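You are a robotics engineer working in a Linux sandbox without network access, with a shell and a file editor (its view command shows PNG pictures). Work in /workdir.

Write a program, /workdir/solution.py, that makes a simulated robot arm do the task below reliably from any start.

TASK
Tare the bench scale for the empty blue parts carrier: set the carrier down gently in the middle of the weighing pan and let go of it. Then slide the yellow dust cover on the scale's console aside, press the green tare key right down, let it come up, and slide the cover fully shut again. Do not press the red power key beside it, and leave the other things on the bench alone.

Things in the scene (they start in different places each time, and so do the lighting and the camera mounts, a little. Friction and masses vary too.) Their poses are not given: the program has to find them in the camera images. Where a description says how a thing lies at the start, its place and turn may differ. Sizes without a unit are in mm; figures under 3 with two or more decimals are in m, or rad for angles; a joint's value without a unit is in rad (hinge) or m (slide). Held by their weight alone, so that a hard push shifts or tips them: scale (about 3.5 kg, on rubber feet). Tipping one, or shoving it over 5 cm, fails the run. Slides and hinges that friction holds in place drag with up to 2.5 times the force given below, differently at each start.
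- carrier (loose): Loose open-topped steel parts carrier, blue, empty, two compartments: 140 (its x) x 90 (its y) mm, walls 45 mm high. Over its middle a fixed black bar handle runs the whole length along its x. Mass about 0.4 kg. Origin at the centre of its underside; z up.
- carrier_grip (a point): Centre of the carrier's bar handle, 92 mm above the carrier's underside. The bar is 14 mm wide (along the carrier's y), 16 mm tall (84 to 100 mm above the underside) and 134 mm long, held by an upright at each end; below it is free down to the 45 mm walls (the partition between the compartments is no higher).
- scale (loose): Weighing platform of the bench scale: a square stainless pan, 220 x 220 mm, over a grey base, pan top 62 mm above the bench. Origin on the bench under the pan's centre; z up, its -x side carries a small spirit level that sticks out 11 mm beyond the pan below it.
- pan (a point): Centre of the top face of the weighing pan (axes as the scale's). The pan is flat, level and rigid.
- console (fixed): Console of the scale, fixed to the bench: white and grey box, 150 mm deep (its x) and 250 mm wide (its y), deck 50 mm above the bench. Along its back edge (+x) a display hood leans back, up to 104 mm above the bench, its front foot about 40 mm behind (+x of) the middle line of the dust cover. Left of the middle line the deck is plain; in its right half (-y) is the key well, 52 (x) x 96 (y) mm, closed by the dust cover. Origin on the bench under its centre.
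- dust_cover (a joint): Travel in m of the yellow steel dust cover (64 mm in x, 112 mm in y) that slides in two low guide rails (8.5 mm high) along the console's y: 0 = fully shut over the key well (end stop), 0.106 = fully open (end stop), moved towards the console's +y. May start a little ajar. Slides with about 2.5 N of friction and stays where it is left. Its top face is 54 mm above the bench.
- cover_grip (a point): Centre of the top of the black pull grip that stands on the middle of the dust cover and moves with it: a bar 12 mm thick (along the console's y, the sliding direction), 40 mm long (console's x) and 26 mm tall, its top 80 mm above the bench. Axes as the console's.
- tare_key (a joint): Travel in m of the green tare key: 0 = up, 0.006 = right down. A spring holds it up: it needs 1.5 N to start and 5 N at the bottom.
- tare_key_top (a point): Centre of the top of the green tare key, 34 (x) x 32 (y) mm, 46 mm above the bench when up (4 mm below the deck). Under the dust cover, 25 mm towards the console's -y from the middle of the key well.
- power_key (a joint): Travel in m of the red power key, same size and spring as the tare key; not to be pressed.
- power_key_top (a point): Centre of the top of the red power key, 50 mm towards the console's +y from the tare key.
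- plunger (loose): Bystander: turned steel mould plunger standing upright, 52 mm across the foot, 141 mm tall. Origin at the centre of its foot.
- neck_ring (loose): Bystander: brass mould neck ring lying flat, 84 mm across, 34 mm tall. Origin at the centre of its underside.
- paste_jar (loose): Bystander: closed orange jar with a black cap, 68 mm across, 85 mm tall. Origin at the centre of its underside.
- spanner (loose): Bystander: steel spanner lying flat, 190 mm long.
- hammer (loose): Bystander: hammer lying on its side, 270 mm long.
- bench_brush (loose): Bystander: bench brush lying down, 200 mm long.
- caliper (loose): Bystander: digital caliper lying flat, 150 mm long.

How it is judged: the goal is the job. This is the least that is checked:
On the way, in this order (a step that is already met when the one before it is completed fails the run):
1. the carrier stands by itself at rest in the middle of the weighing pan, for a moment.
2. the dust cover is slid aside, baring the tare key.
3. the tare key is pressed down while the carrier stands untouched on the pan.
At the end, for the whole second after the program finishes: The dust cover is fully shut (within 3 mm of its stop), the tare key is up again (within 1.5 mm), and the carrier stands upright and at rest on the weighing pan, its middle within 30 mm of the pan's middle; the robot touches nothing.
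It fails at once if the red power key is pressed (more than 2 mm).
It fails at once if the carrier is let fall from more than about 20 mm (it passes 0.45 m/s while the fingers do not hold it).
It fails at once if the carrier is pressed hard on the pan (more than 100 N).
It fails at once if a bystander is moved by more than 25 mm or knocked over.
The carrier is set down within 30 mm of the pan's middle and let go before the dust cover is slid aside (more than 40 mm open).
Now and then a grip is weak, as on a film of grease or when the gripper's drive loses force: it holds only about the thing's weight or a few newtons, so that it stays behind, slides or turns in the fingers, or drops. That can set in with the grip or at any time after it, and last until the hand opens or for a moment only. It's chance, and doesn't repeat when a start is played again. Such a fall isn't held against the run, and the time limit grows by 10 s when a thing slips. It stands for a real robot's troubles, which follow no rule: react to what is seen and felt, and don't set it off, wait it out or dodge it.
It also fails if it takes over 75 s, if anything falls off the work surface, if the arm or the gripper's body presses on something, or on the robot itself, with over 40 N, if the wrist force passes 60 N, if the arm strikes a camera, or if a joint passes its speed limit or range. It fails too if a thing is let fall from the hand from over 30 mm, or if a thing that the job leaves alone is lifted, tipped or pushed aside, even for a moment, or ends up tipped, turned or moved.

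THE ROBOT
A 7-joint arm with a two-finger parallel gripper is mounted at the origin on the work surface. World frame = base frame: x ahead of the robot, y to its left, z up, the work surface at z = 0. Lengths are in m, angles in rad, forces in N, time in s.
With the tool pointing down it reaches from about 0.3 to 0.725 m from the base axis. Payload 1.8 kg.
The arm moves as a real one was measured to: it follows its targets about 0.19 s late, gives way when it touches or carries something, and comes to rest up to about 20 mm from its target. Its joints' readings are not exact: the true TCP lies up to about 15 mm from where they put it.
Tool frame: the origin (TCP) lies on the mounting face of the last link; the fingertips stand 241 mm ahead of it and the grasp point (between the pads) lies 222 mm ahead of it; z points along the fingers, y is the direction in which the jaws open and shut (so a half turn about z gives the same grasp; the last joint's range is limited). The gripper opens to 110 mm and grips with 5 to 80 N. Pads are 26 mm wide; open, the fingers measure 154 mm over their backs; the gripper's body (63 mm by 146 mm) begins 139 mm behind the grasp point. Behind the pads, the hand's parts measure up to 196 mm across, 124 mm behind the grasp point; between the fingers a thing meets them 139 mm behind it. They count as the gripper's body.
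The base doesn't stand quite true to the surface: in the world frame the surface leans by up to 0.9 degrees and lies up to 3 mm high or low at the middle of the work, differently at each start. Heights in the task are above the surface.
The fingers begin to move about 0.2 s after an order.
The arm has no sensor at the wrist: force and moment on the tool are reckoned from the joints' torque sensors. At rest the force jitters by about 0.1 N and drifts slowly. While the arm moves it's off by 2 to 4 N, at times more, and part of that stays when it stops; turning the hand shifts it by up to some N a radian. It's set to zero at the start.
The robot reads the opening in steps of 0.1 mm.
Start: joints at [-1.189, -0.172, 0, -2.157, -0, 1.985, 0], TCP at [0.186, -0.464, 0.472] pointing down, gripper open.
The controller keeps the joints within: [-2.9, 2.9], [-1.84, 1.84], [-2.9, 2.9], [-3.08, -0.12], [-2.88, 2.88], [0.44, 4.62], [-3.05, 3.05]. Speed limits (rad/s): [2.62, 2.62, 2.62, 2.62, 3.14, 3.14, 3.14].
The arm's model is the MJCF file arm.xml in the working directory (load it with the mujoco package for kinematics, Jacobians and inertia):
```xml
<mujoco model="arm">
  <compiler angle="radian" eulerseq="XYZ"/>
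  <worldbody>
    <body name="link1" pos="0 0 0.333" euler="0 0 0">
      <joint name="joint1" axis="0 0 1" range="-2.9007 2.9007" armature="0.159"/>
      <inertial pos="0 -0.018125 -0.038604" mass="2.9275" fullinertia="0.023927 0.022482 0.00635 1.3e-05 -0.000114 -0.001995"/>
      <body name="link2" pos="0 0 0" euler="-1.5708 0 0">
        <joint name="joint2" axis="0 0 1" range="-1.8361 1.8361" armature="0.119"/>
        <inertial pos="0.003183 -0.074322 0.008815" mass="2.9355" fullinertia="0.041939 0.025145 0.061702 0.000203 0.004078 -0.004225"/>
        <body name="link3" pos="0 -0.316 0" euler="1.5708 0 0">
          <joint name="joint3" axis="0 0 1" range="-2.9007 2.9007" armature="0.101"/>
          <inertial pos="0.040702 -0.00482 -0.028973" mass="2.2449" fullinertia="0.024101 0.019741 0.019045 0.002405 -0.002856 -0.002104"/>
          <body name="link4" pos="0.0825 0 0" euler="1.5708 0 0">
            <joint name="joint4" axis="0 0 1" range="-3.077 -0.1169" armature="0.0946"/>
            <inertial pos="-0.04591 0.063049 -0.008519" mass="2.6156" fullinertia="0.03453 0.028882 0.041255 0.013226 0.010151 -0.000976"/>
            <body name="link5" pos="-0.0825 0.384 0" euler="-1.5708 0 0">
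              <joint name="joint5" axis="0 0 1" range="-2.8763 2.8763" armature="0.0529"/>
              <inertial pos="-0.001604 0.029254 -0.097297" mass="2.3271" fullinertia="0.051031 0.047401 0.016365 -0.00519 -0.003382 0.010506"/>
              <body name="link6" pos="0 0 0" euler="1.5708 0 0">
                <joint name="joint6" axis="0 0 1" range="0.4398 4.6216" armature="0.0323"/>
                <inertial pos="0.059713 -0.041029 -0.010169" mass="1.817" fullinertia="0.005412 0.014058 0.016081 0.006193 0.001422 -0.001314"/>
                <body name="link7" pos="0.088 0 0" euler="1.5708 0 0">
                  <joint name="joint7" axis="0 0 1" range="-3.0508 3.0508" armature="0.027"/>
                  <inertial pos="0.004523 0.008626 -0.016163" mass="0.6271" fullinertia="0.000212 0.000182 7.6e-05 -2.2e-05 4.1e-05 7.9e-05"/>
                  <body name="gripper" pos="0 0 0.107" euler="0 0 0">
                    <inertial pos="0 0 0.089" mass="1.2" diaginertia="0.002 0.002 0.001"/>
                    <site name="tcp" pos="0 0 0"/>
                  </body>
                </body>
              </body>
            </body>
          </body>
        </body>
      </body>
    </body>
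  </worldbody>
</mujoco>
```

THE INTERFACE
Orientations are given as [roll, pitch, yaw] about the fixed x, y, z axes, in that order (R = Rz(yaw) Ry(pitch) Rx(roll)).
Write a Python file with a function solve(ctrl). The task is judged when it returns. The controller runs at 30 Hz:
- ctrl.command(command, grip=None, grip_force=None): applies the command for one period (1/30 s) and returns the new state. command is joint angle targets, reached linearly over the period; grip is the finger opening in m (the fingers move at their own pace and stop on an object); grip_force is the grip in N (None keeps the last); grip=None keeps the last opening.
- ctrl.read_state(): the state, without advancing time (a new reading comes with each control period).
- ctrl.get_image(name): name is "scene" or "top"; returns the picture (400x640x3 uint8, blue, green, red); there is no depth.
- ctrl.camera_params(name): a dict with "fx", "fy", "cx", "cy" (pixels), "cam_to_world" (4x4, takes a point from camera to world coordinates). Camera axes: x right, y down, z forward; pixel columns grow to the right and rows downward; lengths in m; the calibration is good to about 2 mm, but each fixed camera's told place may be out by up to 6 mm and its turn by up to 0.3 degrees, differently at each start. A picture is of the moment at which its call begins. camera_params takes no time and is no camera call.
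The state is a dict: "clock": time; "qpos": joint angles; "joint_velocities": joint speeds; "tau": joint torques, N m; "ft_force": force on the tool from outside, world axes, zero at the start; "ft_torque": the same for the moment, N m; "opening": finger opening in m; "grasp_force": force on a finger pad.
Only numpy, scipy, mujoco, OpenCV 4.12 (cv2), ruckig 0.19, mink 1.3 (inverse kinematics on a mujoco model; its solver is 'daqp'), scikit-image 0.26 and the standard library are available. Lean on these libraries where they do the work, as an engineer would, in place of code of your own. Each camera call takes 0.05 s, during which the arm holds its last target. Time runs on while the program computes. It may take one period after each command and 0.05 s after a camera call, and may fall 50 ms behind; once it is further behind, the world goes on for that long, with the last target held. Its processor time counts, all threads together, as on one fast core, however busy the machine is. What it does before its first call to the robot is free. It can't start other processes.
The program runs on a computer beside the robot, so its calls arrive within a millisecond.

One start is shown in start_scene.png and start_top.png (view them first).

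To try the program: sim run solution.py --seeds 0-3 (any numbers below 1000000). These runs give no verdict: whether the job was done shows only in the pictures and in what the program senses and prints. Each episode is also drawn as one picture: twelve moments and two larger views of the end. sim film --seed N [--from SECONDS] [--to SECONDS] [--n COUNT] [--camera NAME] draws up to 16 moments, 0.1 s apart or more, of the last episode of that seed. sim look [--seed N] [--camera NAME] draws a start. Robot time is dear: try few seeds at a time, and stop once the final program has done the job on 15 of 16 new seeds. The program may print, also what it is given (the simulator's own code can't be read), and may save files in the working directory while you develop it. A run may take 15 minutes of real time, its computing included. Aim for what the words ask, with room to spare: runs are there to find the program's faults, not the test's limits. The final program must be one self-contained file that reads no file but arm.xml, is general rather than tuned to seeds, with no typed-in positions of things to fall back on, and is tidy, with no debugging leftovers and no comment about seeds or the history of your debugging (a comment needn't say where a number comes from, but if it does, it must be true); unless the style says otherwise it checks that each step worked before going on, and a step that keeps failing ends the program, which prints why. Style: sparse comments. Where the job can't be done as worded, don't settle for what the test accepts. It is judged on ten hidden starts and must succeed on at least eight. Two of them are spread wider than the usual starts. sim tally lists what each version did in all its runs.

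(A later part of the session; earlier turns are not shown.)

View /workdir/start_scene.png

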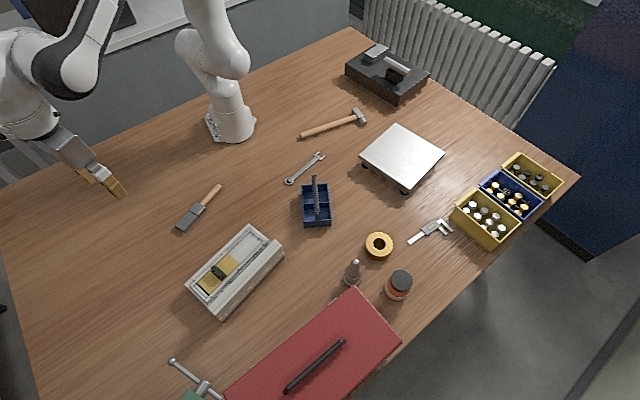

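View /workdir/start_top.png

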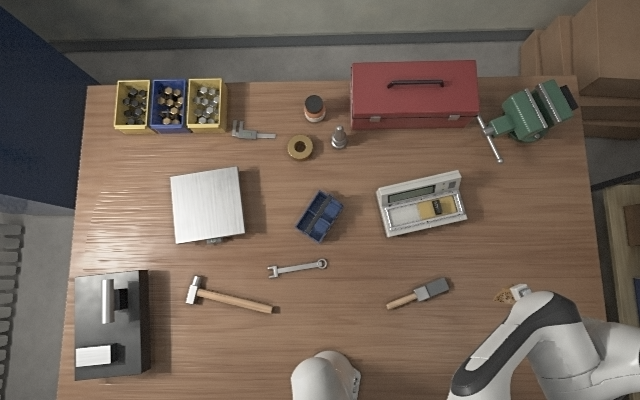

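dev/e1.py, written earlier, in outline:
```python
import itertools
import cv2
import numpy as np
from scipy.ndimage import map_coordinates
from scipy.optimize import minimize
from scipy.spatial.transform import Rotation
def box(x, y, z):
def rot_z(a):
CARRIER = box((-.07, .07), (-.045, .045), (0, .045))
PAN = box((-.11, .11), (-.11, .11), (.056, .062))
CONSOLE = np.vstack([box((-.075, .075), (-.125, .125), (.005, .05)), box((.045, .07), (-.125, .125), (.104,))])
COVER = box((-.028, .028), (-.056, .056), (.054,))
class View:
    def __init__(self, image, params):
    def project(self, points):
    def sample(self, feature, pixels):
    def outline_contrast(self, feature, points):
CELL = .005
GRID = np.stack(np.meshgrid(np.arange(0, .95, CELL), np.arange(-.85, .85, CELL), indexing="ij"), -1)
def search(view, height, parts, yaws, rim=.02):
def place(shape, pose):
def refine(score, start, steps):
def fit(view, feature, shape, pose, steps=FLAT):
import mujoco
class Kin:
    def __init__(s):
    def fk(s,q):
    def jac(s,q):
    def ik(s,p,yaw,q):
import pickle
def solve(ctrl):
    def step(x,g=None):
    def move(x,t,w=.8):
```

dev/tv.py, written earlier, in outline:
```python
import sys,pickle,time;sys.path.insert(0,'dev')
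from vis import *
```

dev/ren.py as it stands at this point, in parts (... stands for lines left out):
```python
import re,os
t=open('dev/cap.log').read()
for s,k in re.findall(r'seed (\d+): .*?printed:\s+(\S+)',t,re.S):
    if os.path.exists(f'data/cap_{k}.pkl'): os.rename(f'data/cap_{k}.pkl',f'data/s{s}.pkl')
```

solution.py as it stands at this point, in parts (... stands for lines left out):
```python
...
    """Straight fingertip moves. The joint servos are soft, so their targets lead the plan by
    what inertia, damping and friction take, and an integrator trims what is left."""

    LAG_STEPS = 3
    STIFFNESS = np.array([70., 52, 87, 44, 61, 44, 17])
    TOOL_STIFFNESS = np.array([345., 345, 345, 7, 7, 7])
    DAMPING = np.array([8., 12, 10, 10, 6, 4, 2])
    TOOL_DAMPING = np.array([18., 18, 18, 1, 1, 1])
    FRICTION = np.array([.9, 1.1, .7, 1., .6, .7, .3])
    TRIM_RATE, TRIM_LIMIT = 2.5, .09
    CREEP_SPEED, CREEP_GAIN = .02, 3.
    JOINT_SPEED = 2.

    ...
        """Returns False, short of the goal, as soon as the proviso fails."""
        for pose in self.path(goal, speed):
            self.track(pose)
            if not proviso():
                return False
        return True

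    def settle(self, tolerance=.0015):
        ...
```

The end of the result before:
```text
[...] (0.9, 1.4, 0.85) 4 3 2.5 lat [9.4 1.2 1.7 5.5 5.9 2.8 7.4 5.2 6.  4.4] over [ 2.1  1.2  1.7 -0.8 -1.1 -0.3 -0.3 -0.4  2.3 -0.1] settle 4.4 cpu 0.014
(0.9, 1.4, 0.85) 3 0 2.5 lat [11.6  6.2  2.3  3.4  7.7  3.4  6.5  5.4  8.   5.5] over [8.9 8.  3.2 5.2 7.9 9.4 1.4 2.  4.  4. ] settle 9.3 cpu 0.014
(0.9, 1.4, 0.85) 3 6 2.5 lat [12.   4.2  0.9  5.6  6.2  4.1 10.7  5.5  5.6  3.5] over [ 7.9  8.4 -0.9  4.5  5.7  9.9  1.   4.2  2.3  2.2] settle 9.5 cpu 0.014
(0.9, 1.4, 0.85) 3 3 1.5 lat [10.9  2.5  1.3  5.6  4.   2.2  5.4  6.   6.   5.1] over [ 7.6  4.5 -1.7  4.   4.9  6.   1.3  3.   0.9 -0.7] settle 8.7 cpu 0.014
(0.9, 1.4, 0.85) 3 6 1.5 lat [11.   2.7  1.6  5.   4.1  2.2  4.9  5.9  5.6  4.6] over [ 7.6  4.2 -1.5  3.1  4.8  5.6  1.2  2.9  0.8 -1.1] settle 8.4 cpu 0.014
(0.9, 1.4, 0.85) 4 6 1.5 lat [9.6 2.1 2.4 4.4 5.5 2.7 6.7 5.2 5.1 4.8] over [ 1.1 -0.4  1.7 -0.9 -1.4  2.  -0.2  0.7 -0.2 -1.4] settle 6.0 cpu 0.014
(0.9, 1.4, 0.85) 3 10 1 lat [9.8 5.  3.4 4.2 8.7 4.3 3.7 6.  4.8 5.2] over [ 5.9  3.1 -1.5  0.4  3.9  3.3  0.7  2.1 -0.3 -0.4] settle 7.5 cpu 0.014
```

```bash
cd /workdir; sed -i 's/LAG_STEPS = 3/LAG_STEPS = 4/; s/TRIM_LIMIT = 2.5, .09/TRIM_LIMIT = 2., .09/; s/CREEP_GAIN = .02, 3\./CREEP_GAIN = .02, 8./' solution.py
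python - <<'E'
s=open('solution.py').read()
s=s.replace("            if not proviso():\n","            if not proviso():\n                self.halt()\n")
open('solution.py','w').write(s)
E
cat > dev/wrap.txt <<'E'

import pickle,sys
_solve=solve
class Rec:
    def __init__(s,c): s.c=c;s.log=[];s.ims=[];s.read_state=c.read_state;s.camera_params=c.camera_params
    def command(s,q,grip=None,grip_force=None):
        st=s.c.command(q,grip=grip,grip_force=grip_force);f=sys._getframe(1);a=f.f_locals['self'];n=[]
        while f and f.f_code.co_name!='solve': n.append(f.f_code.co_name);f=f.f_back
        s.log.append(dict(st,qc=q.copy(),grip=grip,x=a.target.copy(),where='/'.join(x for x in n[::-1] if x not in('hold','track'))));return st
    def get_image(s,n):
        im=s.c.get_image(n);s.ims.append((n,im,s.c.camera_params(n)));return im
def solve(ctrl):
    r=Rec(ctrl);key='%.5f'%np.array(ctrl.camera_params('top')['cam_to_world'])[0,3];print(key)
    try:_solve(r)
    finally:pickle.dump((r.log,r.ims),open('/workdir/data/run_%s.pkl'%key,'wb'))
E
cat > dev/run.sh <<'E'
cd /workdir; cat solution.py dev/wrap.txt > dev/logged.py; sim run dev/logged.py --seeds $1 | tee dev/last.log
python - <<'P'
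import re,os
for s,k in re.findall(r'seed (\d+): .*?printed:\s+(\S+)',open('dev/last.log').read(),re.S):
    if os.path.exists(f'data/run_{k}.pkl'): os.rename(f'data/run_{k}.pkl',f'data/r{s}.pkl')
P
E
cat > dev/show.py <<'E'
import sys;sys.path.insert(0,'dev')
from e1 import *
np.set_printoptions(precision=1,suppress=True,linewidth=200)
log,ims=pickle.load(open(f'data/r{sys.argv[1]}.pkl','rb'));a,b,n=map(float,sys.argv[2:5])
for l in [l for l in log if a<=l['clock']<=b][::int(n)]:
    p,R=K.fk(l['qpos']);print('%.2f'%l['clock'],(p*1e3).round(1),((p-l['x'][:3])*1e3).round(),l['ft_force'].round(1),'%.1f %.0f'%(l['opening']*1e3,l['grasp_force']),'/'.join(l['where'].split('/')[-2:]))
E
bash dev/run.sh 6; python dev/show.py 6 0 99 6
```

```text
seed 6: ran (56.87 s, 1.25 s of it while the program computed)
  peaks (forces smoothed over 0.04 s; joint_speed as a share of its limit): {'wrist_N': 7.68, 'joint_speed': 0.43}
  printed:
    0.35274
    carrier set down, 57 mm from the middle of the pan
    carrier set down, 70 mm from the middle of the pan
    carrier set down, 58 mm from the middle of the pan
    stopped: the carrier is not to be seen standing upright
seed 6 drawn, picture: /workdir/pics/film_26_6.png
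1 run
0.85 [ 185.1 -461.1  226.9] [-0. -0. -0.] [0.1 0.  0.1] 110.5 0 grasp_carrier/move
1.05 [ 184.6 -455.9  222.9] [-5. -4. -3.] [-2.3 -1.   0.2] 105.7 0 grasp_carrier/move
1.25 [ 197.1 -432.7  218.1] [-12. -16.  -6.] [-2.3 -2.3  0.1] 70.9 0 grasp_carrier/move
1.45 [ 225.7 -382.1  218.3] [-18. -29.  -1.] [-2.5 -1.  -0.1] 70.0 0 grasp_carrier/move
1.65 [ 266.9 -308.2  217.3] [-20. -33.   3.] [-1.9 -2.4 -0.5] 70.0 0 grasp_carrier/move
1.85 [ 309.3 -232.7  212. ] [-21. -36.   4.] [-2.6 -1.   1.1] 70.0 0 grasp_carrier/move
2.05 [ 354.2 -158.7  203.7] [-19. -41.   1.] [-3.2  0.9 -0.7] 70.0 0 grasp_carrier/move
2.25 [400.3 -82.4 196.4] [-16. -43.  -1.] [-3.7 -1.3 -1. ] 70.0 0 grasp_carrier/move
2.45 [442.3 -10.7 192.1] [ -8. -33.  -1.] [-2.2  0.3  0. ] 70.0 0 grasp_carrier/move
2.65 [465.7  38.1 190.8] [ -3. -18.   0.] [-1.8  0.5  0.4] 70.0 0 grasp_carrier/move
2.85 [471.7  59.7 191.2] [-1. -4.  1.] [-2.2 -1.5 -0.7] 70.0 0 grasp_carrier/move
3.05 [470.7  62.6 191.6] [-2. -1.  4.] [-1.5 -1.5  0.3] 70.0 0 grasp_carrier/move
3.25 [467.9  62.5 179.4] [-5. -1. 15.] [-1.5 -0.   2.3] 70.0 0 grasp_carrier/move
3.45 [468.4  62.6 144.5] [-4. -1. 11.] [-3.  -0.5  0.6] 70.0 0 grasp_carrier/move
3.65 [474.4  63.4 127.1] [ 2. -0.  2.] [-3.2 -1.1 -0.8] 70.0 0 grasp_carrier/move
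3.85 [474.8  63.5 127. ] [ 2. -0.  6.] [-4.  -0.9 -0.3] 70.0 0 grasp_carrier/feel
4.05 [471.1  63.  115.9] [-2. -1.  6.] [-2.6  0.4  1.6] 70.0 0 grasp_carrier/feel
4.25 [471.6  63.  103.4] [-1. -1.  6.] [-2.5 -0.2  1.2] 70.0 0 grasp_carrier/feel
4.45 [472.5  63.2  91.6] [-0. -1.  6.] [-2.7 -1.1  0.4] 70.0 0 grasp_carrier/feel
4.65 [472.9  63.4  79.8] [ 0. -0.  6.] [-3.8 -1.   1.5] 70.0 0 grasp_carrier/feel
4.85 [473.6  63.5  69.5] [ 1. -0.  2.] [-3.8  0.3  0. ] 70.0 0 grasp_carrier/feel
5.05 [473.9  63.6  69.2] [ 1. -0.  1.] [-4.4  0.1  0.6] 70.0 0 grasp_carrier/settle
5.25 [473.8  63.6  69.1] [ 1. -0.  1.] [-4.4 -0.1  0.6] 70.0 0 grasp_carrier/settle
5.45 [473.4  63.6  68.8] [ 1. -0.  1.] [-4.5  0.3  1. ] 70.0 0 grasp_carrier/centre_on_bar
5.65 [473.3  63.6  68.7] [ 1. -0.  1.] [-4.3 -0.   1.1] 70.0 0 centre_on_bar/set_jaws
5.85 [473.3  63.6  68.7] [ 1. -0.  1.] [-4.3 -0.1  1.2] 69.4 0 centre_on_bar/set_jaws
6.05 [473.3  63.6  68.7] [ 1. -0.  1.] [-4.3  0.   1.1] 62.0 0 centre_on_bar/set_jaws
6.25 [473.3  63.6  68.7] [ 1. -0.  1.] [-4.2  0.1  1.1] 54.0 0 centre_on_bar/set_jaws
6.45 [473.3  63.6  68.7] [ 1. -0.  1.] [-4.3  0.   1.1] 46.0 0 centre_on_bar/set_jaws
6.65 [473.3  63.6  68.7] [ 1. -0.  1.] [-4.3  0.   1. ] 38.0 0 centre_on_bar/set_jaws
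6.85 [473.3  63.6  68.7] [ 1. -0.  1.] [-4.3  0.1  1.1] 30.0 0 centre_on_bar/set_jaws
7.05 [473.3  63.6  68.7] [ 1. -0.  1.] [-4.3  0.1  1. ] 22.0 0 centre_on_bar/set_jaws
7.25 [473.2  63.9  68.7] [1. 0. 1.] [-3.8  0.5  1.3] 14.0 0 grasp_carrier/set_jaws
7.45 [473.2  64.   68.7] [0. 0. 1.] [-3.9 -0.2  2.1] 11.4 60 load_pan/grasp_carrier
7.65 [473.2  64.   68.7] [ 0.  0. -0.] [-3.9 -0.3  2.2] 11.4 60 carry_to_pan/move
7.85 [473.5  64.1  69.7] [ 0.  0. -9.] [-4.   0.6 -3.5] 11.4 60 carry_to_pan/move
8.05 [474.   64.1  91.9] [  1.   0. -22.] [-3.8 -0.6 -5.4] 11.4 60 carry_to_pan/move
8.25 [472.3  63.9 133.2] [ -1.  -0. -21.] [-2.1 -0.1 -5.9] 11.4 60 carry_to_pan/move
8.45 [471.3  63.8 174.2] [ -2.  -0. -20.] [-3.8  0.2 -4.1] 11.4 60 carry_to_pan/move
8.65 [471.3  63.8 213.8] [ -2.  -0. -20.] [-3.4  1.2 -4.8] 11.4 60 carry_to_pan/move
8.85 [471.   63.7 245.4] [-2. -0. -9.] [-4.1 -0.9 -1.5] 11.4 60 carry_to_pan/move
9.05 [470.8  63.7 250.6] [-2. -0. -4.] [-3.2  0.2 -4.1] 11.4 60 carry_to_pan/move
9.25 [471.8  61.  251.7] [-2. 12. -3.] [-3.1  1.4 -3.2] 11.4 60 carry_to_pan/move
9.45 [475.2  31.1 254.3] [-0. 28. -1.] [-3.3  1.6 -3.4] 11.4 60 carry_to_pan/move
9.65 [477.5 -30.1 254.4] [-1. 35. -1.] [-1.9  2.  -3.1] 11.4 60 carry_to_pan/move
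9.85 [481.6 -99.1 254.1] [ 0. 35. -1.] [-2.7  1.9 -3.7] 11.4 60 carry_to_pan/move
10.05 [ 487.1 -168.3  254.4] [ 3. 33. -1.] [-2.1  3.1 -1.5] 11.4 60 carry_to_pan/move
10.25 [ 489.8 -226.1  255.2] [ 4. 18.  0.] [-0.4 -0.8 -3.5] 11.4 60 carry_to_pan/move
10.45 [ 487.2 -252.9  255.9] [1. 3. 1.] [-2.  -0.1 -2.8] 11.4 60 carry_to_pan/move
10.65 [ 485.7 -255.7  256. ] [-1.  1.  3.] [-1.4  1.7 -2. ] 11.4 60 carry_to_pan/move
10.85 [ 481.7 -253.6  244.4] [-5.  3. 15.] [-0.9 -0.1  0.9] 11.4 60 carry_to_pan/move
11.05 [ 481.9 -253.7  207.1] [-4.  3. 15.] [-1.9 -0.4 -2.4] 11.4 60 carry_to_pan/move
11.25 [ 486.2 -256.   179.6] [-0.  0.  4.] [-0.5  0.1 -2.6] 11.4 60 carry_to_pan/move
11.45 [ 487.7 -256.8  177.7] [ 1. -0.  2.] [-1.8  0.3 -1.5] 11.4 60 carry_to_pan/feel
11.65 [ 486.3 -256.   174.8] [-0.  0.  5.] [-1.1 -0.7 -1.3] 11.4 60 carry_to_pan/feel
11.85 [ 485.8 -255.8  168. ] [-0.  1.  4.] [-1.1  0.3 -1.3] 11.4 60 carry_to_pan/feel
12.05 [ 486.2 -256.   161.3] [-0.  0.  3.] [-2.2  0.9 -1.3] 11.4 60 carry_to_pan/feel
12.25 [ 486.4 -256.2  155.2] [0. 0. 3.] [-2.2 -0.8 -1.8] 11.4 60 carry_to_pan/feel
12.45 [ 486.5 -256.3  149.3] [0. 0. 3.] [-2.  -0.7  0.1] 11.4 60 carry_to_pan/feel
12.65 [ 486.5 -256.4  143.2] [0. 0. 3.] [-1.  -1.3 -1.5] 11.4 60 carry_to_pan/feel
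12.85 [ 486.6 -256.4  137. ] [ 0. -0.  3.] [-1.1 -0.2 -2.7] 11.4 60 carry_to_pan/feel
13.05 [ 486.6 -256.5  131.1] [ 0. -0.  3.] [-1.1  0.5 -1.5] 11.4 60 carry_to_pan/feel
13.25 [ 487.8 -257.3  130.6] [ 2. -1.  9.] [-1.5  1.4  2.9] 11.4 60 carry_to_pan/feel
13.45 [ 488.3 -257.6  130.2] [ 0. -0. -0.] [-2.8  1.1  6.9] 13.4 5 carry_to_pan/set_jaws
13.65 [ 489.1 -258.   130.7] [ 1. -0.  0.] [-1.4 -0.9 -0.7] 13.4 5 carry_to_pan/set_jaws
13.85 [ 489.  -258.   130.7] [ 1. -0.  2.] [-1.3 -0.9 -1. ] 13.4 5 carry_to_pan/feel
14.05 [ 489.1 -258.   130.8] [ 0. -0.  0.] [-1.3 -1.4 -3.1] 13.4 5 let_go/set_jaws
14.25 [ 490.1 -258.6  131.6] [ 1. -1.  1.] [-1.7 -0.5 -1.3] 39.2 0 let_go/set_jaws
14.45 [ 491.7 -259.4  133.5] [ 3. -1.  3.] [-1.5  0.7 -0.8] 54.8 0 let_go/set_jaws
14.65 [ 491.5 -259.3  133.9] [ 3. -1. -3.] [-1.8  0.5 -1.2] 55.0 0 rise/move
14.85 [ 493.1 -260.1  154.2] [  4.  -2. -15.] [-2.2  0.4 -1.2] 55.0 0 rise/move
15.05 [ 490.4 -258.7  191.2] [ 1. -1. -9.] [-0.9 -1.1 -0.6] 55.0 0 rise/move
15.25 [ 487.6 -257.3  205.6] [-1.  1. -1.] [-0.1 -0.4  0.8] 55.0 0 rise/move
15.45 [ 487.4 -256.7  205.3] [-1. -5. -2.] [ 0.2 -1.7  0.1] 55.0 0 look_from/move
15.65 [ 486.1 -236.7  206.2] [ -0. -20.  -1.] [-2.3 -1.9  1.4] 55.0 0 look_from/move
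15.85 [ 482.9 -182.9  207.5] [  1. -33.   1.] [-1.1 -2.4 -0.7] 55.0 0 look_from/move
16.05 [ 478.5 -103.4  208.4] [  2. -37.   1.] [-3.8 -0.2  0.3] 55.0 0 look_from/move
16.25 [473.8 -22.5 207.5] [  2. -40.   0.] [-3.1 -1.4 -0.6] 55.0 0 look_from/move
16.45 [470.   58.1 205.8] [  4. -42.  -1.] [-3.9 -3.4  1.6] 55.0 0 look_from/move
16.65 [467.4 131.4 205.1] [  5. -30.  -2.] [-4.3 -1.1  0.6] 55.0 0 look_from/move
16.85 [465.3 176.5 205.4] [  5. -14.  -2.] [-5.  -2.3  0.7] 55.0 0 look_from/move
17.05 [462.3 191.6 207. ] [ 2. -3. -0.] [-3.8 -2.6 -0.8] 55.0 0 look_from/settle
17.41 [461.4 194.1 207.3] [0. 3. 0.] [-4.  -1.4 -0.8] 55.0 0 grasp_carrier/move
17.61 [462.7 179.2 206.7] [-1. 18. -0.] [-5.4  2.1 -1.9] 69.4 0 grasp_carrier/move
17.81 [466.5 131.  206.7] [-4. 31. -0.] [-4.9  1.3 -0.9] 70.0 0 grasp_carrier/move
18.01 [474.9  54.2 207.4] [-4. 41.  0.] [-5.2  0.2 -0.2] 70.0 0 grasp_carrier/move
18.21 [485.  -32.2 206.8] [-3. 44. -0.] [-4.2  1.2  0.5] 70.0 0 grasp_carrier/move
18.41 [ 498.  -119.   206.3] [ 1. 47. -1.] [-3.7  2.   0.9] 70.0 0 grasp_carrier/move
18.61 [ 510.2 -205.8  206.5] [ 5. 38. -0.] [-4.9  0.3 -0.1] 70.0 0 grasp_carrier/move
18.81 [ 514.3 -269.6  207.5] [ 4. 21.  0.] [-3.9 -1.7 -0. ] 70.0 0 grasp_carrier/move
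19.01 [ 511.  -301.1  208.5] [-0.  6.  2.] [-4.1 -1.   0.1] 70.0 0 grasp_carrier/move
19.21 [ 508.7 -305.8  208.8] [-3.  2.  2.] [-2.3  1.9 -0.2] 70.0 0 grasp_carrier/move
19.41 [ 507.9 -305.4  205.3] [-4.  2.  9.] [-2.1  0.2  3.1] 70.0 0 grasp_carrier/move
19.61 [ 507.1 -304.9  189.3] [-4.  3.  2.] [-3.7 -1.3 -0.5] 70.0 0 grasp_carrier/move
19.81 [ 509.6 -306.4  188. ] [-2.  1.  3.] [-4.1 -0.8  2.1] 70.0 0 grasp_carrier/feel
20.01 [ 509.3 -306.2  179.6] [-2.  1.  6.] [-4.   0.2  2.4] 70.0 0 grasp_carrier/feel
20.21 [ 510.1 -306.7  166.2] [-1.  1.  5.] [-4.1  0.4  6.5] 70.0 3 grasp_carrier/feel
20.41 [ 511.4 -307.3  156.7] [-0.  0.  7.] [-5.1 -0.2  2.2] 70.0 0 grasp_carrier/feel
20.61 [ 511.3 -307.2  143. ] [-0.  0.  5.] [-4.4 -2.2  1.9] 70.0 0 grasp_carrier/feel
20.81 [ 511.7 -307.4  131. ] [ 0. -0.  1.] [-3.7 -0.   0. ] 70.0 0 grasp_carrier/feel
21.01 [ 512.1 -307.7  130.5] [ 1. -0.  0.] [-4.3 -0.6  0.4] 70.0 0 grasp_carrier/centre_on_bar
21.21 [ 512.1 -307.7  130.5] [ 1. -0.  0.] [-4.1 -0.9 -0. ] 70.0 0 grasp_carrier/centre_on_bar
21.41 [ 512.1 -307.7  130.5] [ 1. -0.  0.] [-3.9 -1.1  0.5] 70.0 0 centre_on_bar/set_jaws
21.61 [ 512.1 -307.7  130.5] [ 1. -0.  0.] [-3.7 -0.5  0.5] 63.4 0 centre_on_bar/move
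21.81 [ 512.4 -305.6  130.3] [ 1. -7.  0.] [-3.8 -2.3  0. ] 61.1 0 centre_on_bar/move
22.01 [ 513.2 -291.2  130.3] [ 1. -8.  0.] [-2.8 -1.4 -0.5] 68.5 0 centre_on_bar/move
22.21 [ 512.6 -284.9  130.2] [ 0. -3.  0.] [-4.4 -1.   0.5] 68.6 0 centre_on_bar/settle
22.41 [ 513.  -284.1  130.1] [ 0. -2.  0.] [-5.3 -1.4  0.5] 68.6 0 centre_on_bar/settle
22.61 [ 513.3 -283.2  130. ] [ 1. -1. -0.] [-5.6 -1.4 -0.2] 68.6 0 grasp_carrier/set_jaws
22.81 [ 513.2 -283.1  130.1] [ 1. -1.  0.] [-5.3 -0.6 -0.5] 64.5 0 grasp_carrier/set_jaws
23.01 [ 513.  -282.9  129.9] [ 0. -1. -0.] [-5.5 -0.5 -0. ] 45.3 0 grasp_carrier/set_jaws
23.21 [ 513.3 -281.5  129.6] [ 1.  1. -0.] [-4.9 -0.4  0.7] 25.3 3 grasp_carrier/set_jaws
23.41 [ 512.9 -282.1  130.4] [0. 0. 0.] [-5.8 -0.9 -0.9] 12.4 60 load_pan/grasp_carrier
23.61 [ 512.7 -281.8  130.1] [ 0.  0. -0.] [-5.  -1.2  0.6] 12.4 60 carry_to_pan/halt
23.81 [ 512.9 -281.9  130.6] [ 0. -0. -6.] [-5.3 -0.7 -3.2] 12.4 60 carry_to_pan/move
24.01 [ 513.6 -282.3  144.6] [  1.  -0. -17.] [-2.9 -0.4 -4.5] 12.4 60 carry_to_pan/move
24.21 [ 511.5 -281.1  166.6] [-1.  1. -8.] [-4.4 -0.2 -2. ] 12.4 60 carry_to_pan/move
24.41 [ 511.  -280.9  170.9] [-1. -1. -4.] [-2.9 -2.2 -4.7] 12.4 60 carry_to_pan/move
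24.61 [ 506.4 -271.9  173.6] [  5. -12.  -2.] [-1.6 -3.  -3.5] 12.4 60 carry_to_pan/move
24.81 [ 490.7 -243.5  176. ] [ 3. -8.  1.] [-4.6 -1.6 -2.2] 12.4 60 carry_to_pan/move
25.01 [ 482.3 -230.5  176.3] [-3.  0.  1.] [-4.2 -1.1 -2.3] 12.4 60 carry_to_pan/move
25.21 [ 484.8 -232.   174.5] [-1. -1. -1.] [-4.2  0.1 -0.8] 12.4 60 carry_to_pan/feel
25.41 [ 484.5 -231.9  172.9] [-1. -1.  2.] [-4.1  0.7  0.2] 12.4 60 carry_to_pan/feel
25.61 [ 485.1 -232.1  166.9] [-0. -1.  2.] [-3.3  0.4 -1.6] 12.4 60 carry_to_pan/feel
25.81 [ 485.  -232.1  161.2] [-0. -1.  3.] [-2.9 -0.6 -1.5] 12.4 60 carry_to_pan/feel
26.01 [ 484.9 -232.   155.5] [-1. -1.  3.] [-4.6 -1.5 -1.9] 12.4 60 carry_to_pan/feel
26.21 [ 485.2 -232.1  149.1] [-0. -1.  3.] [-4.  -0.4 -2.6] 12.4 60 carry_to_pan/feel
26.41 [ 485.3 -231.9  143.2] [-0. -1.  3.] [-3.9 -1.6 -1.5] 12.4 60 carry_to_pan/feel
26.61 [ 485.2 -231.8  137.6] [-0. -1.  3.] [-4.3 -0.4 -1. ] 12.4 60 carry_to_pan/feel
26.81 [ 485.3 -231.8  131.5] [-0. -1.  3.] [-3.2 -0.8 -1.1] 12.4 60 carry_to_pan/feel
27.01 [ 486.7 -231.9  130.1] [ 1. -1.  8.] [-5.7  0.2  3.5] 12.4 60 carry_to_pan/feel
27.21 [ 487.5 -231.9  128.9] [ 0. -0. -1.] [-5.2 -0.9  6.2] 14.7 5 carry_to_pan/set_jaws
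27.41 [ 488.1 -232.2  130.1] [ 1. -0.  0.] [-4.5 -0.7  0.2] 14.5 5 carry_to_pan/set_jaws
27.61 [ 488.  -232.1  129.8] [ 1. -0.  3.] [-3.4 -0.5  1.6] 14.5 5 carry_to_pan/feel
27.81 [ 488.  -232.1  129.4] [ 0. -0.  0.] [-5.3 -0.9 -0.1] 14.6 5 let_go/set_jaws
28.01 [ 488.5 -232.3  130.6] [ 1. -0.  2.] [-4.8 -0.9  0. ] 40.2 0 let_go/set_jaws
28.21 [ 489.8 -233.   132.2] [ 2. -1.  3.] [-4.9 -1.1  0.4] 54.8 0 let_go/set_jaws
28.41 [ 489.8 -233.   132.6] [ 2. -1. -3.] [-5.  -0.8 -1.3] 55.0 0 rise/move
28.61 [ 491.3 -233.7  153. ] [  4.  -2. -15.] [-3.6 -2.1 -1.9] 55.0 0 rise/move
28.81 [ 488.9 -232.5  190.8] [ 1. -1. -9.] [-4.  -1.3  0.1] 55.0 0 rise/move
29.01 [ 486.2 -231.3  205.8] [-2.  1. -1.] [-4.4 -1.3 -1. ] 55.0 0 rise/move
29.21 [ 485.9 -230.8  205. ] [-2. -3. -2.] [-4.9 -2.5 -1.5] 55.0 0 look_from/move
29.41 [ 486.3 -214.4  206. ] [  1. -16.  -1.] [-5.2 -4.3 -0. ] 55.0 0 look_from/move
29.61 [ 483.1 -166.3  207.3] [  1. -30.   0.] [-3.4 -3.6 -0.3] 55.0 0 look_from/move
29.81 [478.  -89.4 208.3] [  2. -39.   1.] [-5.1 -4.   0.3] 55.0 0 look_from/move
30.01 [472.9  -2.5 207.5] [  2. -42.   1.] [-2.9 -1.6  0.9] 55.0 0 look_from/move
30.21 [468.9  82.  205.7] [  4. -39.  -1.] [-4.9 -1.3 -0.7] 55.0 0 look_from/move
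30.41 [466.8 147.4 205.1] [  5. -26.  -2.] [-5.  -0.1  0.4] 55.0 0 look_from/move
30.61 [464.2 183.8 205.7] [  4. -10.  -1.] [-5.1 -0.8 -1. ] 55.0 0 look_from/move
30.97 [461.2 193.9 207.2] [ 1. -1.  0.] [-4.1 -2.3  1.3] 55.0 0 grasp_carrier/move
31.17 [461.2 192.6 207.2] [2. 8. 0.] [-4.5  0.1  0.9] 59.8 0 grasp_carrier/move
31.37 [457.6 166.7 206.8] [ 2. 23. -0.] [-4.3  2.3  0.3] 69.9 0 grasp_carrier/move
31.57 [451.7 108.2 207.9] [ 2. 36.  1.] [-4.2  1.6 -0.6] 70.0 0 grasp_carrier/move
31.77 [444.8  23.7 208.3] [ 3. 41.  1.] [-4.8 -0.3 -0.2] 70.0 0 grasp_carrier/move
31.97 [438.3 -63.  206.6] [ 5. 43. -0.] [-3.1  0.1  0.1] 70.0 0 grasp_carrier/move
32.17 [ 432.8 -143.3  205.3] [ 6. 34. -2.] [-3.7 -1.6 -0. ] 70.0 0 grasp_carrier/move
32.37 [ 429.4 -197.9  205.8] [ 6. 19. -1.] [-4.8 -0.2  1.3] 70.0 0 grasp_carrier/move
32.57 [ 424.8 -222.1  207. ] [2. 5. 0.] [-4.4  0.6 -0.2] 70.0 0 grasp_carrier/move
32.77 [ 423.1 -225.5  208. ] [1. 1. 2.] [-3.6  0.7  0.3] 70.0 0 grasp_carrier/move
32.97 [ 420.1 -225.4  200.7] [-2.  2.  7.] [-3.9 -0.2  1.6] 70.0 0 grasp_carrier/move
33.17 [ 420.8 -225.8  187.2] [-2.  1.  0.] [-4.8  0.6 -1.2] 70.0 0 grasp_carrier/move
33.37 [ 422.4 -226.7  187.7] [0. 0. 4.] [-4.8 -0.5  1.3] 70.0 0 grasp_carrier/feel
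33.57 [ 421.3 -226.1  177.2] [-1.  1.  6.] [-3.8 -0.6  2.5] 70.0 0 grasp_carrier/feel
33.77 [ 421.9 -226.4  164.5] [-1.  1.  5.] [-4.8 -0.3  2.5] 70.0 0 grasp_carrier/feel
33.97 [ 422.5 -226.7  153. ] [0. 0. 5.] [-3.6 -0.2  3.4] 70.0 0 grasp_carrier/feel
34.17 [ 422.8 -226.8  141.6] [0. 0. 6.] [-2.2 -0.8  1.4] 70.0 0 grasp_carrier/feel
34.37 [ 423.3 -227.1  131.5] [ 1. -0.  2.] [-3.1  0.3  0.3] 70.0 0 grasp_carrier/feel
34.57 [ 423.5 -227.2  131.2] [ 1. -0.  1.] [-2.9  0.5  1.3] 70.0 0 grasp_carrier/settle
34.77 [ 423.4 -227.2  131.2] [ 1. -0.  1.] [-3.   0.4  1.3] 70.0 0 grasp_carrier/settle
34.97 [ 423.1 -227.1  131. ] [ 1. -0.  1.] [-3.4  0.2  0.8] 70.0 0 grasp_carrier/centre_on_bar
35.17 [ 422.9 -227.   130.8] [ 1. -0.  1.] [-3.4  0.2  0.9] 70.0 0 grasp_carrier/centre_on_bar
35.37 [ 422.9 -227.   130.8] [ 1. -0.  1.] [-3.4  0.2  0.9] 70.0 0 centre_on_bar/set_jaws
35.57 [ 422.9 -227.   130.8] [ 1. -0.  1.] [-3.4  0.2  0.8] 63.2 0 centre_on_bar/set_jaws
35.77 [ 422.9 -227.   130.8] [ 1. -0.  1.] [-3.4  0.2  0.8] 55.3 0 centre_on_bar/set_jaws
35.97 [ 422.9 -227.   130.8] [ 1. -0.  1.] [-3.4  0.2  0.8] 47.4 0 centre_on_bar/set_jaws
36.17 [ 422.9 -227.   130.8] [ 1. -0.  1.] [-3.4  0.3  0.8] 39.3 0 centre_on_bar/set_jaws
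36.37 [ 422.9 -227.   130.8] [ 1. -0.  1.] [-3.4  0.2  0.7] 31.4 0 centre_on_bar/set_jaws
36.57 [ 422.9 -227.   130.8] [ 1. -0.  1.] [-3.4  0.2  0.7] 23.3 0 centre_on_bar/set_jaws
36.77 [ 422.6 -227.6  130.8] [0. 1. 1.] [-2.2  0.7  0.5] 15.4 0 centre_on_bar/move
36.97 [ 421.2 -230.5  130.6] [-1. -0.  1.] [-3.6 -0.1 -0. ] 23.7 0 centre_on_bar/settle
37.17 [ 421.2 -230.5  130.6] [-1. -0.  1.] [-3.5  0.8 -0.1] 24.6 0 grasp_carrier/set_jaws
37.37 [ 421.3 -230.4  130.6] [-1. -0.  1.] [-3.1 -0.3 -0.5] 11.4 60 load_pan/grasp_carrier
37.57 [ 421.3 -230.4  130.6] [-1. -0.  1.] [-3.4 -0.6 -0.5] 11.4 60 load_pan/grasp_carrier
37.77 [ 421.5 -230.5  130.8] [ 0. -0. -4.] [-3.9 -0.9 -2.7] 11.4 60 carry_to_pan/move
37.97 [ 422.  -230.7  141.5] [  1.  -0. -16.] [-3.6 -1.3 -4.9] 11.4 60 carry_to_pan/move
38.17 [ 420.1 -229.7  165.2] [ -1.   1. -10.] [-3.8 -0.7 -3.7] 11.4 60 carry_to_pan/move
38.37 [ 419.2 -229.2  171.4] [-3.  2. -4.] [-4.5 -1.4 -5.3] 11.4 60 carry_to_pan/move
38.57 [ 425.8 -232.8  173. ] [-14.   6.  -3.] [-7.6  0.1 -3.8] 11.4 60 carry_to_pan/move
38.77 [ 456.8 -248.7  174.9] [-14.   4.  -1.] [-5.  -0.8 -2.7] 11.4 60 carry_to_pan/move
38.97 [ 484.7 -261.4  175.5] [ 0. -2. -0.] [-4.4 -0.  -1.1] 11.4 60 carry_to_pan/move
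39.17 [ 484.  -260.   175.3] [-1. -0. -0.] [-5.1 -0.8 -2.6] 11.4 60 carry_to_pan/move
39.37 [ 483.  -259.5  175.4] [-2.  0.  2.] [-4.3 -1.5 -2.4] 11.4 60 carry_to_pan/feel
39.57 [ 480.9 -258.4  170.4] [-4.  1.  3.] [-5.9 -1.2 -1.4] 11.4 60 carry_to_pan/feel
39.77 [ 482.1 -259.   165.1] [-3.  1.  4.] [-6.1 -1.  -1.3] 11.4 60 carry_to_pan/feel
39.97 [ 483.6 -259.7  158.7] [-1.  0.  4.] [-4.4 -0.5 -1.5] 11.4 60 carry_to_pan/feel
40.17 [ 483.6 -259.6  151.5] [-1.  0.  3.] [-4.6 -0.5 -1.4] 11.4 60 carry_to_pan/feel
40.37 [ 484.2 -259.9  145.6] [-0. -0.  3.] [-5.   0.  -1.3] 11.4 60 carry_to_pan/feel
40.57 [ 484.5 -260.   140.1] [-0. -0.  3.] [-4.7  0.4 -1.1] 11.4 60 carry_to_pan/feel
40.77 [ 484.6 -259.9  134.1] [-0. -0.  3.] [-3.8 -0.6 -2.2] 11.4 60 carry_to_pan/feel
40.97 [ 485.5 -260.3  130.4] [ 1. -0.  5.] [-5.7 -0.1 -0.2] 11.4 60 carry_to_pan/feel
41.17 [ 486.3 -260.6  130.2] [ 0. -0. -0.] [-6.6  0.4  4.7] 11.4 60 feel/halt
41.37 [ 487.  -260.9  130.6] [ 1. -0.  0.] [-5.1 -0.7 -3. ] 13.4 5 carry_to_pan/set_jaws
41.57 [ 487.1 -260.9  130.5] [ 1. -0.  1.] [-5.3 -0.9 -2.2] 13.3 5 carry_to_pan/feel
41.77 [ 487.1 -261.   130.3] [ 0. -0.  0.] [-5.9 -0.5  0.1] 13.3 5 let_go/set_jaws
41.97 [ 487.7 -261.3  130.8] [ 1. -0.  1.] [-5.2 -0.7 -0.8] 27.5 0 let_go/set_jaws
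42.17 [ 490.  -262.5  133.6] [ 3. -2.  3.] [-5.8  0.4 -0.7] 54.5 0 let_go/set_jaws
42.37 [ 489.8 -262.4  133.9] [ 3. -1. -0.] [-5.5  0.  -1.2] 55.0 0 rise/move
42.57 [ 490.9 -263.   148.8] [  4.  -2. -13.] [-2.7 -0.8 -4.6] 55.0 0 rise/move
42.77 [ 488.9 -261.9  186.4] [  2.  -1. -10.] [-2.9  0.1 -0.4] 55.0 0 rise/move
42.97 [ 485.6 -260.   205.9] [-1.  1. -1.] [-3.7 -1.3  1.8] 55.0 0 rise/move
43.17 [ 485.3 -259.7  205. ] [-2. -1. -2.] [-3.1 -1.7  1.4] 55.0 0 look_from/move
43.37 [ 486.3 -247.6  206. ] [  1. -13.  -1.] [-2.8 -4.1  0.7] 55.0 0 look_from/move
43.57 [ 483.7 -204.6  207.3] [  2. -27.   0.] [-4.4 -2.2 -0.9] 55.0 0 look_from/move
43.77 [ 478.8 -132.   208.4] [  2. -38.   1.] [-4.4 -3.7  0.9] 55.0 0 look_from/move
43.97 [474.  -44.9 208.1] [  2. -41.   1.] [-3.7 -3.8  0.6] 55.0 0 look_from/move
44.17 [470.1  41.  206.2] [  3. -43.  -1.] [-4.8 -2.   0.1] 55.0 0 look_from/move
44.37 [467.6 119.3 204.9] [  5. -33.  -2.] [-4.9 -2.2 -0.4] 55.0 0 look_from/move
44.57 [465.7 170.3 205.2] [  5. -17.  -2.] [-4.4 -0.6  1.2] 55.0 0 look_from/move
44.77 [462.4 191.  206.7] [ 2. -4. -0.] [-5.  -2.8  0.4] 55.0 0 look_from/move
45.12 [461.1 194.6 207.4] [ 1. -0.  0.] [-3.7 -3.1  0.7] 55.0 0 grasp_carrier/move
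45.33 [461.7 192.9 207.3] [-0.  8.  0.] [-4.  -1.   0.8] 68.7 0 grasp_carrier/move
45.52 [465.3 166.7 206.4] [-3. 22. -1.] [-5.2  1.3 -0.3] 70.0 0 grasp_carrier/move
45.73 [473.4 112.  206.6] [-5. 27. -0.] [-4.   0.8  0.4] 70.0 0 grasp_carrier/move
45.92 [483.2  52.9 206.9] [-5. 29. -0.] [-3.4  2.2 -0.5] 70.0 0 grasp_carrier/move
46.12 [493.3  -6.1 206.9] [-4. 32. -0.] [-4.4 -0.1  0.7] 70.0 0 grasp_carrier/move
46.33 [505.3 -66.5 206.7] [-2. 32. -0.] [-2.7  0.6  1.1] 70.0 0 grasp_carrier/move
46.52 [ 516.5 -128.   206.6] [-1. 32. -0.] [-3.3  0.9 -1.5] 70.0 0 grasp_carrier/move
46.73 [ 526.7 -189.8  207.2] [-0. 31.  0.] [-0.6  0.8 -0.7] 70.0 0 grasp_carrier/move
46.92 [ 535.5 -246.8  208.1] [ 1. 21.  1.] [ 0.1  0.3 -0.3] 70.0 0 grasp_carrier/move
47.12 [ 537.3 -276.8  208.2] [0. 7. 1.] [ 0.8 -1.1 -1.2] 70.0 0 grasp_carrier/move
47.33 [ 535.7 -281.8  208.2] [-1.  2.  1.] [ 1.3 -0.2 -0.5] 70.0 0 grasp_carrier/move
47.52 [ 534.  -281.8  204.4] [-3.  2.  9.] [ 0.5 -0.3  1.8] 70.0 0 grasp_carrier/move
47.73 [ 533.  -281.2  189. ] [-4.  3.  2.] [-0.  -0.8  0.9] 70.0 0 grasp_carrier/move
47.92 [ 535.7 -282.7  188.2] [-1.  1.  3.] [-0.2 -1.   1.7] 70.0 0 grasp_carrier/feel
48.12 [ 535.2 -282.4  179.7] [-2.  2.  6.] [-0.7 -0.1  2.8] 70.0 0 grasp_carrier/feel
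48.33 [ 536.1 -282.9  166.4] [-1.  1.  5.] [-1.3 -1.   2.8] 70.0 1 grasp_carrier/feel
48.52 [ 537.  -283.7  155.2] [-0.  0.  6.] [-0.5  1.4  1.8] 70.0 0 grasp_carrier/feel
48.73 [ 537.2 -283.8  143.3] [0. 0. 6.] [-1.2 -0.5  1.3] 70.0 0 grasp_carrier/feel
48.92 [ 537.5 -284.   132.2] [ 0. -0.  2.] [ 1.1 -1.2 -0.9] 70.0 0 grasp_carrier/feel
49.12 [ 537.9 -284.1  131. ] [ 1. -0.  1.] [ 1.3 -0.4 -0.5] 70.0 0 grasp_carrier/centre_on_bar
49.33 [ 537.9 -284.1  131. ] [ 1. -0.  1.] [ 1.3 -0.2 -0.7] 70.0 0 grasp_carrier/centre_on_bar
49.52 [ 537.9 -284.1  131. ] [ 1. -0.  1.] [ 1.2 -0.3 -0.9] 70.0 0 centre_on_bar/set_jaws
49.73 [ 537.9 -284.1  131. ] [ 1. -0.  1.] [ 1.2 -0.4 -1. ] 63.2 0 centre_on_bar/set_jaws
49.92 [ 537.9 -284.1  131. ] [ 1. -0.  1.] [ 1.1 -0.3 -1. ] 55.3 0 centre_on_bar/set_jaws
50.12 [ 537.9 -284.1  131. ] [ 1. -0.  1.] [ 1.1 -0.2 -1. ] 47.4 0 centre_on_bar/set_jaws
50.33 [ 537.9 -284.1  131. ] [ 1. -0.  1.] [ 1.1 -0.2 -1.1] 39.3 0 centre_on_bar/set_jaws
50.52 [ 537.9 -284.1  131. ] [ 1. -0.  1.] [ 1.2 -0.2 -1.1] 31.4 0 centre_on_bar/set_jaws
50.73 [ 537.9 -284.2  131. ] [ 1. -0.  1.] [ 1.3 -0.1 -1.2] 23.3 0 centre_on_bar/set_jaws
50.92 [ 537.9 -284.1  131. ] [ 1. -0.  1.] [ 1.3 -0.2 -1.2] 15.4 0 grasp_carrier/set_jaws
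51.12 [ 537.9 -284.1  131. ] [ 1. -0.  1.] [ 1.3 -0.1 -1.2] 3.1 0 load_pan/grasp_carrier
51.33 [ 537.9 -284.1  131. ] [ 1. -0.  1.] [ 1.3 -0.1 -1.3] 0.5 0 let_go/set_jaws
51.52 [ 537.9 -284.1  131. ] [ 1. -0.  1.] [ 1.3 -0.  -1.2] 5.2 0 let_go/set_jaws
51.73 [ 537.9 -284.1  131. ] [ 1. -0.  1.] [ 1.3 -0.  -1.2] 53.1 0 let_go/set_jaws
51.92 [ 537.9 -284.1  131. ] [ 1. -0. -1.] [ 1.2 -0.  -1.2] 54.9 0 rise/move
52.12 [ 540.2 -285.4  141.5] [  3.  -1. -14.] [ 1.6 -1.  -3.5] 55.0 0 rise/move
52.33 [ 539.7 -285.1  177.5] [  3.  -1. -15.] [-0.1 -1.4 -0.6] 55.0 0 rise/move
52.52 [ 536.5 -283.4  203.1] [-1.  1. -4.] [ 0.7 -1.   0.6] 55.0 0 rise/move
52.73 [ 536.  -283.1  204.7] [-1.  0. -2.] [ 0.6 -0.4 -1.1] 55.0 0 look_from/move
52.92 [ 533.3 -277.   205.6] [  4. -12.  -1.] [ 0.2 -2.4 -0.4] 55.0 0 look_from/move
53.12 [ 518.8 -241.6  207.5] [  8. -24.   0.] [-0.1 -3.  -0.1] 55.0 0 look_from/move
53.33 [ 493.7 -179.1  209.9] [ 10. -28.   3.] [ 0.6 -0.3  1. ] 55.0 0 look_from/move
53.52 [ 466.5 -112.4  210.3] [ 10. -29.   3.] [-1.2 -1.7  1.4] 55.0 0 look_from/move
53.73 [440.6 -47.1 208.4] [ 12. -32.   1.] [-2.1 -1.  -0.2] 55.0 0 look_from/move
53.92 [416.6  19.8 206.1] [ 15. -33.  -1.] [-1.5 -1.1 -1. ] 55.0 0 look_from/move
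54.12 [391.1  87.9 205.2] [ 17. -32.  -2.] [-3.1 -0.   0.4] 55.0 0 look_from/move
54.33 [364.1 156.  205.1] [ 18. -32.  -2.] [-3.4 -1.2 -1. ] 55.0 0 look_from/move
54.52 [334.9 222.4 206.3] [ 16. -34.  -1.] [-3.9 -1.9  0.4] 55.0 0 look_from/move
54.73 [309.9 290.9 207.1] [ 18. -33.   0.] [-4.5 -4.   1.3] 55.0 0 look_from/move
54.92 [286.1 355.5 206.6] [ 16. -22.  -0.] [-5.  -3.   1.3] 55.0 0 look_from/move
55.12 [268.7 393.2 206.3] [ 8. -8. -1.] [-4.2 -2.1  0.3] 55.0 0 look_from/move
55.33 [260.6 401.5 207.5] [ 1. -2.  1.] [-2.6 -4.4 -1.2] 55.0 0 look_from/settle
```

View /workdir/pics/film_26_6.png

```bash
cd /workdir; cat > dev/off.py <<'E'
import sys,pickle,time;sys.path[:0]=['.','dev']
from solution import *
from tv import crop
class F:
    def __init__(s,im,p):s.get_image=lambda n:im;s.camera_params=lambda n:p
def view(im,p):
    v=View(F(im,p),'top');v.image=im;return v
def runviews(s): return [view(im,p) for n,im,p in pickle.load(open(f'data/r{s}.pkl','rb'))[1] if n=='top']
E
cp data/r6.pkl data/r6a.pkl; python - <<'E'
import sys;sys.path.insert(0,'dev')
from off import *
V=runviews(6);pan=find_pan(V[0]);a=[];b=[]
for v in V:
    a.append(crop(v,[],pan[:3],45));u=v.project(pan[:3]).astype(int);print(v.image[u[1]-8,u[0]-28:u[0]+28:4].tolist());v.image=np.repeat((v.colours['blue']*127+128).astype('u1')[...,None],3,2);b.append(crop(v,[],pan[:3],45))
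cv2.imwrite('pics/t.png',np.vstack([np.hstack(a),np.hstack(b)]))
E
```

View /workdir/pics/t.png

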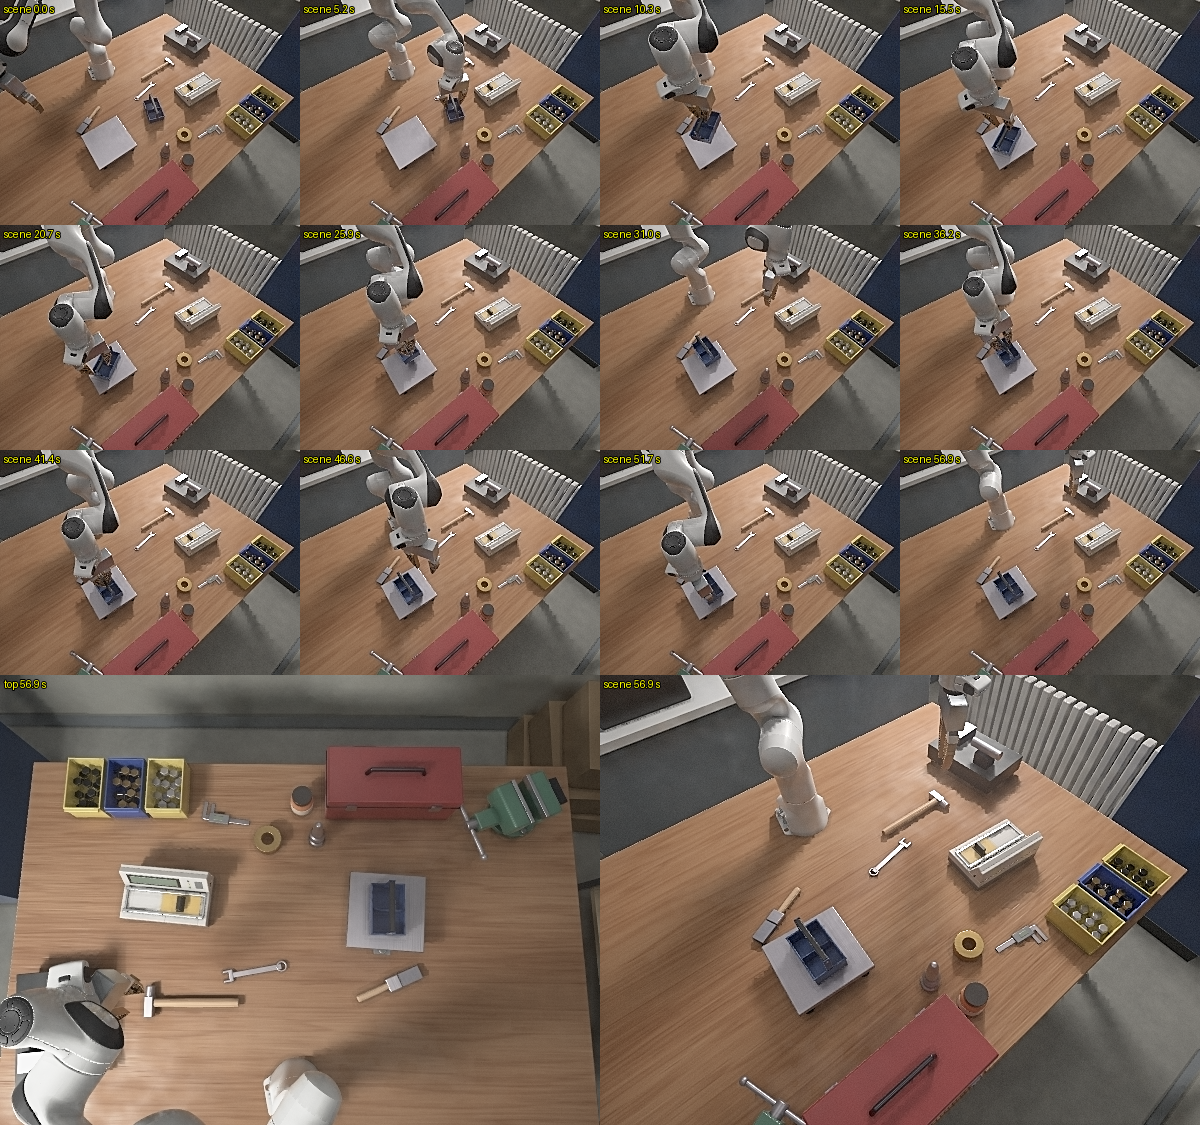

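```text
[[152, 150, 154], [156, 154, 158], [153, 151, 155], [153, 150, 154], [152, 150, 153], [155, 153, 156], [153, 150, 154], [153, 150, 154], [155, 153, 156], [150, 148, 151], [148, 145, 149], [147, 144, 148], [146, 144, 147], [147, 144, 148]]
[[152, 150, 154], [149, 146, 150], [150, 146, 149], [147, 138, 139], [82, 70, 69], [67, 54, 53], [81, 64, 60], [178, 162, 158], [70, 59, 59], [73, 64, 64], [74, 70, 71], [80, 77, 78], [73, 63, 61], [99, 80, 74]]
[[156, 153, 157], [155, 152, 156], [156, 153, 157], [152, 150, 153], [114, 112, 115], [115, 113, 116], [121, 117, 120], [117, 114, 117], [120, 118, 121], [115, 113, 116], [118, 116, 120], [116, 114, 118], [119, 117, 121], [115, 113, 117]]
[[155, 153, 156], [157, 154, 158], [153, 150, 153], [143, 136, 137], [123, 107, 103], [72, 60, 59], [80, 67, 66], [76, 62, 60], [80, 74, 74], [76, 73, 74], [71, 56, 53], [100, 78, 71], [108, 102, 102], [111, 109, 112]]
[[140, 138, 141], [141, 138, 141], [130, 126, 129], [124, 116, 116], [76, 62, 58], [74, 62, 60], [74, 60, 58], [73, 61, 59], [64, 62, 63], [63, 59, 60], [60, 47, 45], [80, 65, 62], [108, 104, 106], [117, 116, 119]]
```

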